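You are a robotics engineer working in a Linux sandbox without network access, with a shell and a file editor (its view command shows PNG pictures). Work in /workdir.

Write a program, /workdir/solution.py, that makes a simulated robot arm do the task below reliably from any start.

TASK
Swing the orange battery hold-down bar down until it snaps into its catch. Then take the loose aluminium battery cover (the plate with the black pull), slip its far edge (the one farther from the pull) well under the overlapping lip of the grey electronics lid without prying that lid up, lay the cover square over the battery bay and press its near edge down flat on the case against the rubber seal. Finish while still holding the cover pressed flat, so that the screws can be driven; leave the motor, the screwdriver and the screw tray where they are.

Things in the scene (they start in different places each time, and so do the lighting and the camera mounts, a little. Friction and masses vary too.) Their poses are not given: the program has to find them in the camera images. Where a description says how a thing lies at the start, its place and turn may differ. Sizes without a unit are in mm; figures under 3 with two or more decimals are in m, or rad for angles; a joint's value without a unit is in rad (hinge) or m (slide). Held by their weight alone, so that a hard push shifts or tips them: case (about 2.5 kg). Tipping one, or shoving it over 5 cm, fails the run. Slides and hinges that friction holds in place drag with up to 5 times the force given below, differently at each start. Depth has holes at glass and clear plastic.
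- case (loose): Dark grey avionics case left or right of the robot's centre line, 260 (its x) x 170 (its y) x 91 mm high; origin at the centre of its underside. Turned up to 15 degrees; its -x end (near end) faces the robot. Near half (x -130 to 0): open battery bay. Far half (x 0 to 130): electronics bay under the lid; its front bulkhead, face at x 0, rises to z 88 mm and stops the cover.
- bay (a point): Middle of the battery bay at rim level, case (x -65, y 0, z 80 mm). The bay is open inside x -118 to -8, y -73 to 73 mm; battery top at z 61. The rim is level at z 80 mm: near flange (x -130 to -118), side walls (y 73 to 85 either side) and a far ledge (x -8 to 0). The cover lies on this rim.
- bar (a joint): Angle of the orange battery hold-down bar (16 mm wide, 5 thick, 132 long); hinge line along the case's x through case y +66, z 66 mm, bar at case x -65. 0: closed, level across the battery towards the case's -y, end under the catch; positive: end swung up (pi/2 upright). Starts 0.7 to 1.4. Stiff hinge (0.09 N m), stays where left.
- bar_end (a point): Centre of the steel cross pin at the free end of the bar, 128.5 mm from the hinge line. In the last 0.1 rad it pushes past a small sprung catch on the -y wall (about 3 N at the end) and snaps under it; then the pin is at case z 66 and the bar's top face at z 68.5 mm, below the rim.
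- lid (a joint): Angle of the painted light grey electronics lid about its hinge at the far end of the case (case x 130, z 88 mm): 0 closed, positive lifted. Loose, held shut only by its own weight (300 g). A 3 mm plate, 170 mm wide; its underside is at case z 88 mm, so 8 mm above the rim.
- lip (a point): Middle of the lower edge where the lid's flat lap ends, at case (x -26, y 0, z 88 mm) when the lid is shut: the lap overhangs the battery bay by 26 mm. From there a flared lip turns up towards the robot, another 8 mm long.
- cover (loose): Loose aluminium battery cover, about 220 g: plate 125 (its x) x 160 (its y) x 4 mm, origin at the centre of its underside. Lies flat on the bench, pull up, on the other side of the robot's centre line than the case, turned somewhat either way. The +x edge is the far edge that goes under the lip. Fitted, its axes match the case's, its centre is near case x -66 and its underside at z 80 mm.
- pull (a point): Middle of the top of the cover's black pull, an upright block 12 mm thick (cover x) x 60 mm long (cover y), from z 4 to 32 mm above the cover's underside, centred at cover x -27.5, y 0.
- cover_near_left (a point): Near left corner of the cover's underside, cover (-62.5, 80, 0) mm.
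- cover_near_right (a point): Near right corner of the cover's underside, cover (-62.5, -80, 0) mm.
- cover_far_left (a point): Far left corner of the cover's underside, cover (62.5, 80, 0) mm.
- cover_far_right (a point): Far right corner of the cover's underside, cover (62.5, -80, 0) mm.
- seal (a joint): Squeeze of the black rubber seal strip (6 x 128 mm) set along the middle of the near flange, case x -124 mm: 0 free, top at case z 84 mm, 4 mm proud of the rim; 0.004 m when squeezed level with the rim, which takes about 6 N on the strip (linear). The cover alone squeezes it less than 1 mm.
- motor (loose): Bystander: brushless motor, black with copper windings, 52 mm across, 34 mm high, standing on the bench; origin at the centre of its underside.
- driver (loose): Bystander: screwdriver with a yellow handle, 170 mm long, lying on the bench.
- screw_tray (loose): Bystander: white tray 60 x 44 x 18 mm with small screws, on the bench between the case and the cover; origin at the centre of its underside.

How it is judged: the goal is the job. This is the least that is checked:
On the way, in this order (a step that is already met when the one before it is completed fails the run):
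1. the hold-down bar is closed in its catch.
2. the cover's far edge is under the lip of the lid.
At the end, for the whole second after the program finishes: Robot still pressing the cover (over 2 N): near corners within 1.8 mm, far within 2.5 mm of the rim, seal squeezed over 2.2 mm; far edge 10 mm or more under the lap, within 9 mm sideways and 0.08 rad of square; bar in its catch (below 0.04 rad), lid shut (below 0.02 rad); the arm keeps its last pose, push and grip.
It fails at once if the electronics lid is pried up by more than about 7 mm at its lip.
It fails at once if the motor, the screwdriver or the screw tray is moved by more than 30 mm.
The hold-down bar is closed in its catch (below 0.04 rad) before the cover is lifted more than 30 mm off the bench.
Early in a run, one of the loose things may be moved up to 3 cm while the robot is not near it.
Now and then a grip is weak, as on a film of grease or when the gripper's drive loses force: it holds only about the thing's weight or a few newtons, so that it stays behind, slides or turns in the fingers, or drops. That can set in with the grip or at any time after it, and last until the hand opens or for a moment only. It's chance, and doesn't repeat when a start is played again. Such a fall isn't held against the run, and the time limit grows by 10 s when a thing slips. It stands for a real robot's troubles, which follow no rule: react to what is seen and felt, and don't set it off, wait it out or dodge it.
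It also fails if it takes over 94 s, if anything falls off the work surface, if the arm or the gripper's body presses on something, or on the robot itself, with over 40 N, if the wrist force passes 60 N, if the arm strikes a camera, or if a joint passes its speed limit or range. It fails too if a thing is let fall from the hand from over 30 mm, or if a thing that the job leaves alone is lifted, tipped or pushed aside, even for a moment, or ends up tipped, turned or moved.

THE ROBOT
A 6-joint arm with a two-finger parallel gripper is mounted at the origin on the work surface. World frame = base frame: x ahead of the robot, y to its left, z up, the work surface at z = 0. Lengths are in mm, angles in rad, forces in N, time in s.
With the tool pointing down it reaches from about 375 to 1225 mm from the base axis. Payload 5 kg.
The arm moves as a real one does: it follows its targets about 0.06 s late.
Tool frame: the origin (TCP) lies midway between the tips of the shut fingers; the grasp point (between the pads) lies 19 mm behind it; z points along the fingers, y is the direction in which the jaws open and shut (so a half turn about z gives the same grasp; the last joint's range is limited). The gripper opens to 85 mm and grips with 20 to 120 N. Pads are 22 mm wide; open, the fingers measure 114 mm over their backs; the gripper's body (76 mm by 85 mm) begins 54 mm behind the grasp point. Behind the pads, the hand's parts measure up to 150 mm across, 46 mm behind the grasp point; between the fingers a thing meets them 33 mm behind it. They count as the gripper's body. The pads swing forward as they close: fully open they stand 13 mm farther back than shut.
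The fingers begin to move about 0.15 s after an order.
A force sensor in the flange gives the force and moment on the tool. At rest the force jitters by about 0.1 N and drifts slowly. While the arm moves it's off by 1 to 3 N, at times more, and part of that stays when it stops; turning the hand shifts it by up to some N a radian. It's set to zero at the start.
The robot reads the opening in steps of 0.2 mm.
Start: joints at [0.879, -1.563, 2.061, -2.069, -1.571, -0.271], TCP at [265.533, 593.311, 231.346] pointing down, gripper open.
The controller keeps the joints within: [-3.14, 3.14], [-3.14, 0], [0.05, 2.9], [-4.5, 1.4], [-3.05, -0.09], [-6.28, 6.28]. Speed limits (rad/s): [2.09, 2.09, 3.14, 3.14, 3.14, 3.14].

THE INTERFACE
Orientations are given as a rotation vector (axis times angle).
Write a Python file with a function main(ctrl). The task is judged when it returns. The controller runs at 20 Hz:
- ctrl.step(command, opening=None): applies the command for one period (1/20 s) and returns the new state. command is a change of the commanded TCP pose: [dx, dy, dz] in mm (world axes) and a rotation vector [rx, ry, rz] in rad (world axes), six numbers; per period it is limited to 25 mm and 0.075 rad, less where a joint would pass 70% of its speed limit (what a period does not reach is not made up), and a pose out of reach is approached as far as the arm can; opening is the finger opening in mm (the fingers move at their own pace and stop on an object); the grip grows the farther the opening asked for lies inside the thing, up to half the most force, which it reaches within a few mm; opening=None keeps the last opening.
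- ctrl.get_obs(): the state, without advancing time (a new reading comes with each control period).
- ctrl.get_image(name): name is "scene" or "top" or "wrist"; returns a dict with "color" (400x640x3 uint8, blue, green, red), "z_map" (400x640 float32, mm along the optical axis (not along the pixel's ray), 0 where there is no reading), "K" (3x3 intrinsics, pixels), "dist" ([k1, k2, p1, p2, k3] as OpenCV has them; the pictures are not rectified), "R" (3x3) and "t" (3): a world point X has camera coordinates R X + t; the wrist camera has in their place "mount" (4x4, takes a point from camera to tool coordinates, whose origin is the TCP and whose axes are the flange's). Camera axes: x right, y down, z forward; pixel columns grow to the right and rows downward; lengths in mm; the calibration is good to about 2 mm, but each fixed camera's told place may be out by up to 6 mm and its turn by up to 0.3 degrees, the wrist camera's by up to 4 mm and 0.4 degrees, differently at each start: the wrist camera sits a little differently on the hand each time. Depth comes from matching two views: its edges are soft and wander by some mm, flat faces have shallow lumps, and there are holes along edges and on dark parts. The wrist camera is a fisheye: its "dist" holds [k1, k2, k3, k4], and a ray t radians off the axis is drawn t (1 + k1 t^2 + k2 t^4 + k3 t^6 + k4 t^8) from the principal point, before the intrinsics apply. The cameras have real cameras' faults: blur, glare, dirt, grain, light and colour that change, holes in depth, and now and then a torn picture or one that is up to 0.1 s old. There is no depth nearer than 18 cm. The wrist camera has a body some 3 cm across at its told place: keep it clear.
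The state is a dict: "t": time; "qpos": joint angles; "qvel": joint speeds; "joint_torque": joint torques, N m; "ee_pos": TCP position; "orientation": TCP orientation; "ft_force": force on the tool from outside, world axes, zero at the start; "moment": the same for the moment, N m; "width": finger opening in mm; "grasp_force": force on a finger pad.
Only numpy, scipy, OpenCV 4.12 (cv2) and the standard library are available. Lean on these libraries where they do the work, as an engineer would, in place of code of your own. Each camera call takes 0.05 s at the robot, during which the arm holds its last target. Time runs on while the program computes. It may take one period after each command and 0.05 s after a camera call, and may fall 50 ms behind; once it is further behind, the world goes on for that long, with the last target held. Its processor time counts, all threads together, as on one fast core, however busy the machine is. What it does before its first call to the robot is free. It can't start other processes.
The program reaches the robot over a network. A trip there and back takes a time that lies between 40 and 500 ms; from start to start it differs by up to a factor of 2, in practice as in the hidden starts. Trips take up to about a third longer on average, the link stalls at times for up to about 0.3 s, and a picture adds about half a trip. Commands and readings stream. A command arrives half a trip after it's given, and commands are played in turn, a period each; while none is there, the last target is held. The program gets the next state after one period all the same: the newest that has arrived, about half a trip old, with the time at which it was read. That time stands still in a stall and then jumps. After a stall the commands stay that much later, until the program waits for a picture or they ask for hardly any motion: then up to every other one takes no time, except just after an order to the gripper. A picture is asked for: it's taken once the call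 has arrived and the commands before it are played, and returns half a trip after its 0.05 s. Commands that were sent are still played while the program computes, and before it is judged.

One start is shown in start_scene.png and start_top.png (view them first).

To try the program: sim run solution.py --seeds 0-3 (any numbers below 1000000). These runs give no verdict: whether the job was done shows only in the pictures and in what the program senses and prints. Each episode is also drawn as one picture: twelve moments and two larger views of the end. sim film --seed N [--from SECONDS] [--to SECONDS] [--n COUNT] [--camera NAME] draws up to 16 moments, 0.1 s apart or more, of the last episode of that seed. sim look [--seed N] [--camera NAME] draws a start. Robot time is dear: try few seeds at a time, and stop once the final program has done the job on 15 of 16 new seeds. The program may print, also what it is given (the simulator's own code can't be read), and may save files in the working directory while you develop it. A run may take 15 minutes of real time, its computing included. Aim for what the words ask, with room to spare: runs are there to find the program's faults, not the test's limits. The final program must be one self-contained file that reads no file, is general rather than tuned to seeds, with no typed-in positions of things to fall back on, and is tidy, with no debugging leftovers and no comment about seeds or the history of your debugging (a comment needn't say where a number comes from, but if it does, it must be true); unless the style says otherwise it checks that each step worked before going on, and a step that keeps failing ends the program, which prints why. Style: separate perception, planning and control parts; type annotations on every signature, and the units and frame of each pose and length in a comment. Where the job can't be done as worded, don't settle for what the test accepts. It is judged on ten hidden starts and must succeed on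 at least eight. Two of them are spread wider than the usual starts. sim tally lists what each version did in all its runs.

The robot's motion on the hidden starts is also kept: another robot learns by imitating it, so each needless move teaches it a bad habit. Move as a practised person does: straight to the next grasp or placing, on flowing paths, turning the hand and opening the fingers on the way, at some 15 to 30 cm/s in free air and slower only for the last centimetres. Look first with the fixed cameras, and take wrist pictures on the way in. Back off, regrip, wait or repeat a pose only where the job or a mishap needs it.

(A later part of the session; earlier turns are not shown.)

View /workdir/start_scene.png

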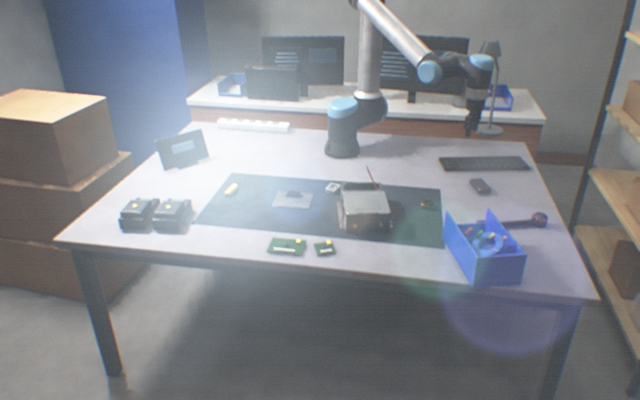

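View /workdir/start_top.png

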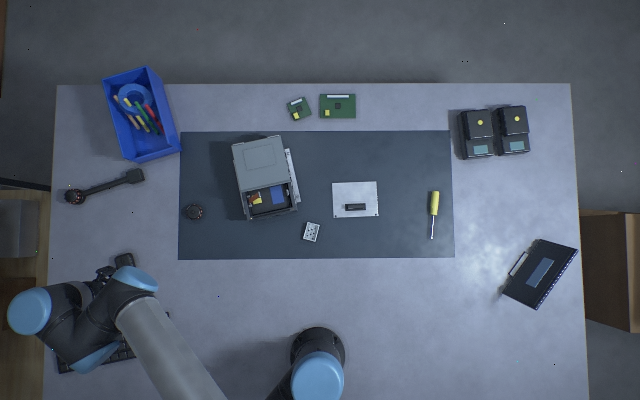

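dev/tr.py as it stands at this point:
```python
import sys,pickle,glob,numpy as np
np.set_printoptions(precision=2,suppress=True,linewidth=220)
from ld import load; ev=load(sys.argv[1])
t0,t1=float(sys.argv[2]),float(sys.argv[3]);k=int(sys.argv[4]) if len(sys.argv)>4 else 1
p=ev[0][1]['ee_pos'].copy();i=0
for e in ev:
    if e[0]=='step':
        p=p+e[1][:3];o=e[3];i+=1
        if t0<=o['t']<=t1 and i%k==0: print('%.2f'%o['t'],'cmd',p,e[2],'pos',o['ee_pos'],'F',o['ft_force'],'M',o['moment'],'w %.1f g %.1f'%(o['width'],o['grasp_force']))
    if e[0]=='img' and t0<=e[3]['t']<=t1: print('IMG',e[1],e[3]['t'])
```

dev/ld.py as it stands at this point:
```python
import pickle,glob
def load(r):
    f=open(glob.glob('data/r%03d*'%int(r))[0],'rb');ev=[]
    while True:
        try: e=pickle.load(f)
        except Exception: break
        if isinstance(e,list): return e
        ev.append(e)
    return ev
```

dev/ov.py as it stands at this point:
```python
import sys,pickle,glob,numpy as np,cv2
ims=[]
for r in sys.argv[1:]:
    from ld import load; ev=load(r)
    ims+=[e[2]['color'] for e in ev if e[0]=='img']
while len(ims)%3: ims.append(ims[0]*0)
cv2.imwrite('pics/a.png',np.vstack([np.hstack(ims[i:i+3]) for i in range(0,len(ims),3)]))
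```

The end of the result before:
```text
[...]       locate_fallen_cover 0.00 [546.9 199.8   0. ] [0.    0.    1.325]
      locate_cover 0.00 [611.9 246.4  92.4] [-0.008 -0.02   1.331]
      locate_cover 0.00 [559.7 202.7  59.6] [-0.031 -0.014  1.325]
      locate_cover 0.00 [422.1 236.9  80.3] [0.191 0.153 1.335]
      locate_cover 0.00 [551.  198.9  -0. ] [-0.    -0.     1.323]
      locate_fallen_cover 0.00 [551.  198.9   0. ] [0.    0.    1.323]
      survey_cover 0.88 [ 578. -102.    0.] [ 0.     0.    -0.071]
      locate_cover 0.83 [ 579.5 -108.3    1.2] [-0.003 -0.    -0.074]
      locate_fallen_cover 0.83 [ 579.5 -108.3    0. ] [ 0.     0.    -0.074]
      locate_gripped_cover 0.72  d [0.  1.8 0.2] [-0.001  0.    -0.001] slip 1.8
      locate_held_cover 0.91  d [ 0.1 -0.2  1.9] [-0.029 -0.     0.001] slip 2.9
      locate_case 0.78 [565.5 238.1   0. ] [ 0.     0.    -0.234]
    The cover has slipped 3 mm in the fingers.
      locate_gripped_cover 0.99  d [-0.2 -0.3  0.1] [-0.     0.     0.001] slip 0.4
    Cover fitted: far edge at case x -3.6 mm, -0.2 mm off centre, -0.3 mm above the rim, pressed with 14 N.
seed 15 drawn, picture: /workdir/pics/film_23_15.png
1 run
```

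```bash
cd /workdir; python3 dev/tr.py 18 13.9 16.2 1| sed 's/cmd \[[^]]*\]//'; python3 dev/tr.py 17 17.3 19.0 1; sim film --seed 14 --from 14.1 --to 15.8 --n 12 --camera wrist; python3 - <<'E'
import sys; sys.path.insert(0,'dev')
import cv2,numpy as np
from ld import load
g=lambda r:[e[2]['color'] for e in load(r) if e[0]=='img']
a,b,c=g(17),g(12),g(19)
ims=[a[1],a[4],b[4],a[5],a[-1],c[2],c[3],c[4],c[5]]
cv2.imwrite('pics/a.png',np.vstack([np.hstack(ims[i:i+3]) for i in range(0,len(ims),3)]))
E
```

View /workdir/pics/a.png

```text
13.93  12.7 pos [502.28 162.97  81.28] F [ 0.81  0.79 -1.94] M [-0.   -0.04  0.  ] w 11.7 g 15.6
13.98  11.4 pos [496.54 152.92  84.03] F [ 1.04  1.13 -2.8 ] M [-0.02 -0.01 -0.  ] w 11.7 g 15.6
14.07  None pos [487.33 136.79  88.46] F [ 1.92  3.18 -2.33] M [ 0.12 -0.06 -0.  ] w 11.7 g 15.6
14.10  None pos [483.93 130.75  90.12] F [ 1.71  2.27 -3.36] M [ 0.09 -0.11 -0.01] w 11.7 g 15.6
14.15  None pos [478.42 121.1   92.75] F [ 0.52 -2.63 -1.49] M [-0.37  0.14  0.  ] w 11.7 g 15.6
14.19  None pos [475.4  115.77  94.28] F [-1.02 -1.45 -2.03] M [-0.21  0.08  0.  ] w 11.7 g 15.6
14.24  None pos [472.05 109.92  95.81] F [ 2.64  4.05 -3.14] M [ 0.37 -0.29  0.01] w 11.7 g 15.6
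14.29  None pos [466.95 100.9   98.3 ] F [ 2.03  1.39 -2.84] M [ 0.09 -0.13 -0.01] w 11.7 g 15.6
14.34  None pos [461.25  91.01 100.97] F [-0.06  1.39 -3.09] M [ 0.02 -0.1   0.  ] w 11.7 g 15.6
14.42  None pos [452.66  75.92 105.13] F [ 1.29  0.6  -1.96] M [ 0.01 -0.08  0.01] w 11.7 g 15.6
14.47  None pos [446.93  65.84 107.91] F [-1.22  0.35 -1.8 ] M [ 0.03 -0.1  -0.  ] w 11.7 g 15.6
14.51  None pos [442.18  57.44 110.23] F [-0.79  0.14 -0.18] M [ 0.03 -0.12 -0.01] w 12.6 g 0.0
14.56  None pos [436.45  47.34 112.96] F [-2.1  -0.88 -5.17] M [-0.19  0.52  0.03] w 11.7 g 14.8
14.60  None pos [431.82  38.78 115.1 ] F [-0.97 -0.2  -3.16] M [-0.03  0.11 -0.02] w 11.7 g 12.0
14.67  None pos [425.39  24.47 118.11] F [-1.02  0.15 -1.42] M [ 0.11 -0.09 -0.01] w 11.7 g 11.4
14.72  None pos [421.33  13.2  119.75] F [-1.01 -0.08 -2.17] M [ 0.09 -0.04 -0.01] w 11.7 g 11.5
14.74  None pos [419.6    7.41 120.38] F [-0.7  -0.88 -2.01] M [ 0.03 -0.07  0.  ] w 11.7 g 11.5
14.78  None pos [417.19  -2.46 121.15] F [-0.29  0.59 -2.22] M [ 0.05 -0.08 -0.02] w 11.7 g 11.5
14.84  None pos [414.82 -16.6  121.6 ] F [ 0.13  0.92 -1.17] M [ 0.03 -0.05  0.01] w 11.7 g 11.5
14.89  None pos [413.58 -28.71 121.31] F [-2.9   9.5  -0.83] M [2.79 0.92 0.44] w 11.7 g 32.8
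14.97  None pos [412.91 -46.6  119.54] F [-4.14 16.9  -0.06] M [4.9  0.57 1.12] w 11.7 g 60.4
15.02  None pos [413.63 -59.04 118.29] F [-2.67 10.56 -0.01] M [3.52 0.41 0.8 ] w 11.7 g 46.5
15.06  None pos [414.43 -69.67 117.26] F [ 0.32 -2.79 -0.58] M [-0.21 -0.32 -0.02] w 11.7 g 9.7
15.11  None pos [415.63 -82.63 116.22] F [ 2.56 -0.18 -0.22] M [ 0.17 -0.37 -0.11] w 11.7 g 11.3
15.16  None pos [416.57 -95.15 114.9 ] F [-0.14 -1.76 -1.08] M [-0.28 -0.12 -0.01] w 11.7 g 11.3
15.20  None pos [ 417.3  -105.5   113.75] F [-0.46  0.52 -0.64] M [-0.04 -0.13  0.  ] w 11.7 g 11.3
15.24  None pos [ 418.03 -115.84  112.6 ] F [-0.54  0.92 -0.85] M [ 0.03 -0.14 -0.  ] w 11.7 g 11.3
15.29  None pos [ 418.87 -128.18  111.19] F [ 1.34  1.15 -2.69] M [-0.01 -0.15 -0.01] w 11.7 g 11.3
15.37  None pos [ 420.11 -145.97  109.2 ] F [-0.06 -0.66 -2.08] M [-0.1 -0.2 -0. ] w 11.7 g 11.3
15.38  None pos [ 420.38 -149.65  108.8 ] F [-0.53 -0.44 -1.05] M [-0.03 -0.21  0.02] w 11.7 g 11.4
IMG wrist 16.0417
17.33 cmd [ 414.92 -274.2   103.93] 13.2 pos [ 414.26 -274.18  104.64] F [-0.14 -0.13 -2.55] M [-0.03 -0.14  0.01] w 11.7 g 15.5
17.37 cmd [ 415.28 -274.11  103.32] 11.4 pos [ 414.26 -274.17  104.63] F [-0.11 -0.07 -2.47] M [-0.03 -0.13 -0.  ] w 11.7 g 15.5
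17.42 cmd [ 415.65 -274.01  102.68] None pos [ 414.25 -274.17  104.63] F [-0.14 -0.07 -2.42] M [-0.04 -0.14  0.  ] w 11.7 g 15.5
17.49 cmd [ 416.03 -273.91  102.04] None pos [ 414.26 -274.17  104.64] F [-0.22 -0.31 -2.2 ] M [-0.02 -0.13  0.  ] w 11.7 g 15.5
17.52 cmd [ 416.41 -273.81  101.4 ] None pos [ 414.25 -274.17  104.64] F [ 0.02 -0.   -2.29] M [-0.03 -0.13  0.01] w 11.7 g 15.5
17.57 cmd [ 416.78 -273.72  100.76] None pos [ 414.31 -274.16  104.6 ] F [-0.08  0.13 -2.35] M [-0.01 -0.14  0.  ] w 11.7 g 15.5
17.64 cmd [ 417.16 -273.62  100.12] None pos [ 414.46 -274.13  104.37] F [-0.36 -0.13 -2.33] M [-0.03 -0.11 -0.01] w 11.7 g 15.5
17.69 cmd [ 417.54 -273.52   99.47] None pos [ 414.67 -274.09  104.02] F [-0.39 -0.46 -2.06] M [-0.02 -0.12  0.  ] w 11.7 g 15.5
17.74 cmd [ 417.92 -273.42   98.83] None pos [ 414.99 -274.02  103.49] F [-0.37 -0.6  -2.92] M [-0.04 -0.18  0.  ] w 11.7 g 15.5
17.79 cmd [ 418.29 -273.32   98.19] None pos [ 415.27 -273.95  103.02] F [-1.02 -0.31  0.32] M [-0.03 -0.15  0.  ] w 13.0 g 0.0
17.84 cmd [ 418.67 -273.23   97.55] None pos [ 415.63 -273.93  102.49] F [-4.97 -0.33 -0.77] M [-0.25  0.39  0.02] w 11.9 g 11.7
17.89 cmd [ 419.05 -273.13   96.91] None pos [ 416.04 -273.96  101.97] F [-3.81 -0.36  4.72] M [0.01 0.68 0.02] w 11.7 g 17.0
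17.94 cmd [ 418.9  -273.17   97.16] None pos [ 416.45 -273.95  101.42] F [-4.52 -0.24  6.21] M [-0.04  0.85  0.03] w 11.7 g 18.3
17.96 cmd [ 418.32 -273.33   98.14] None pos [ 416.59 -273.96  101.23] F [-4.23 -0.32  6.83] M [-0.05  0.94  0.02] w 11.7 g 18.8
18.01 cmd [ 417.39 -273.59   99.71] None pos [ 416.98 -273.92  100.66] F [-5.34 -0.64  8.31] M [-0.05  1.16  0.04] w 11.7 g 20.2
18.07 cmd [ 416.53 -273.82  101.14] None pos [ 417.55 -274.02  100.17] F [-9.19  4.17 26.63] M [ 1.27  2.48 -0.04] w 11.7 g 23.1
18.12 cmd [ 416.11 -273.94  101.85] None pos [ 418.24 -274.34  100.04] F [-9.09  3.52 32.54] M [ 1.32  2.8  -0.03] w 11.7 g 23.6
18.19 cmd [ 416.04 -273.96  101.97] None pos [ 419.17 -274.79   99.77] F [-14.29   7.61  51.45] M [ 2.36  4.67 -0.09] w 11.7 g 25.8
18.24 cmd [ 416.04 -273.96  101.97] 42.0 pos [ 419.81 -275.08   99.6 ] F [-16.76   9.38  62.18] M [ 2.76  5.62 -0.12] w 11.7 g 27.0
18.29 cmd [ 416.04 -273.96  101.97] 42.0 pos [ 420.11 -275.27   99.44] F [-17.18   6.92  55.57] M [ 2.08  5.61 -0.08] w 11.7 g 26.8
18.34 cmd [ 416.04 -273.96  101.97] 42.0 pos [ 419.86 -275.27   99.67] F [-2.98 -2.12 27.49] M [-0.57  0.97  0.07] w 11.7 g 22.7
18.38 cmd [ 416.04 -273.96  101.97] 42.0 pos [ 419.34 -275.02   99.98] F [ 2.54 -3.51  4.63] M [-0.92 -1.    0.06] w 11.7 g 20.1
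18.43 cmd [ 416.04 -273.96  101.97] 42.0 pos [ 418.09 -274.44  100.57] F [ 2.38 -1.43  3.04] M [-0.4  -1.08  0.02] w 11.7 g 18.9
18.47 cmd [ 416.04 -273.96  102.26] 42.0 pos [ 417.38 -274.29  101.18] F [ 2.1  -0.44  2.16] M [-0.17 -0.87  0.01] w 11.7 g 17.5
18.51 cmd [ 416.04 -273.96  103.43] 42.0 pos [ 416.73 -274.21  101.81] F [ 1.45 -0.38  0.24] M [-0.11 -0.72  0.02] w 11.7 g 16.3
18.59 cmd [ 416.04 -273.96  106.06] 42.0 pos [ 416.29 -274.17  102.19] F [ 1.31 -0.88  0.34] M [-0.18 -0.67  0.03] w 11.7 g 16.2
18.64 cmd [ 416.04 -273.96  110.43] 42.0 pos [ 416.22 -274.14  102.16] F [ 1.36 -1.57  0.15] M [-0.25 -0.62  0.02] w 11.7 g 16.2
18.68 cmd [ 416.04 -273.96  116.55] 42.0 pos [ 416.21 -274.14  102.14] F [ 1.53 -1.6   0.31] M [-0.29 -0.65  0.03] w 11.7 g 16.2
18.73 cmd [ 416.04 -273.96  124.32] 42.0 pos [ 416.15 -274.07  102.08] F [-0.19 -0.23  0.41] M [-0.01 -0.15  0.01] w 16.6 g 0.0
18.77 cmd [ 416.25 -274.5   133.01] 42.0 pos [ 416.08 -273.99  102.  ] F [-0.19 -0.42  0.34] M [ 0.01 -0.14  0.02] w 23.8 g 0.0
18.82 cmd [ 417.02 -276.55  141.44] 42.0 pos [ 416.05 -273.95  102.  ] F [-0.14 -0.14  0.15] M [-0.01 -0.15  0.03] w 31.3 g 0.0
18.88 cmd [ 418.43 -280.3   148.89] 42.0 pos [ 416.01 -273.91  102.28] F [-0.24 -0.35 -0.27] M [ 0.01 -0.15  0.01] w 38.7 g 0.0
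18.94 cmd [ 420.4  -285.56  154.94] 42.0 pos [ 415.94 -273.83  103.88] F [ 0.54  0.   -0.22] M [ 0.   -0.16  0.01] w 41.9 g 0.0
18.99 cmd [ 422.78 -291.88  159.46] 42.0 pos [ 415.87 -273.77  106.7 ] F [-0.09  0.02 -1.25] M [-0.01 -0.18  0.02] w 41.9 g 0.0
picture: /workdir/pics/part_2_14.png
```

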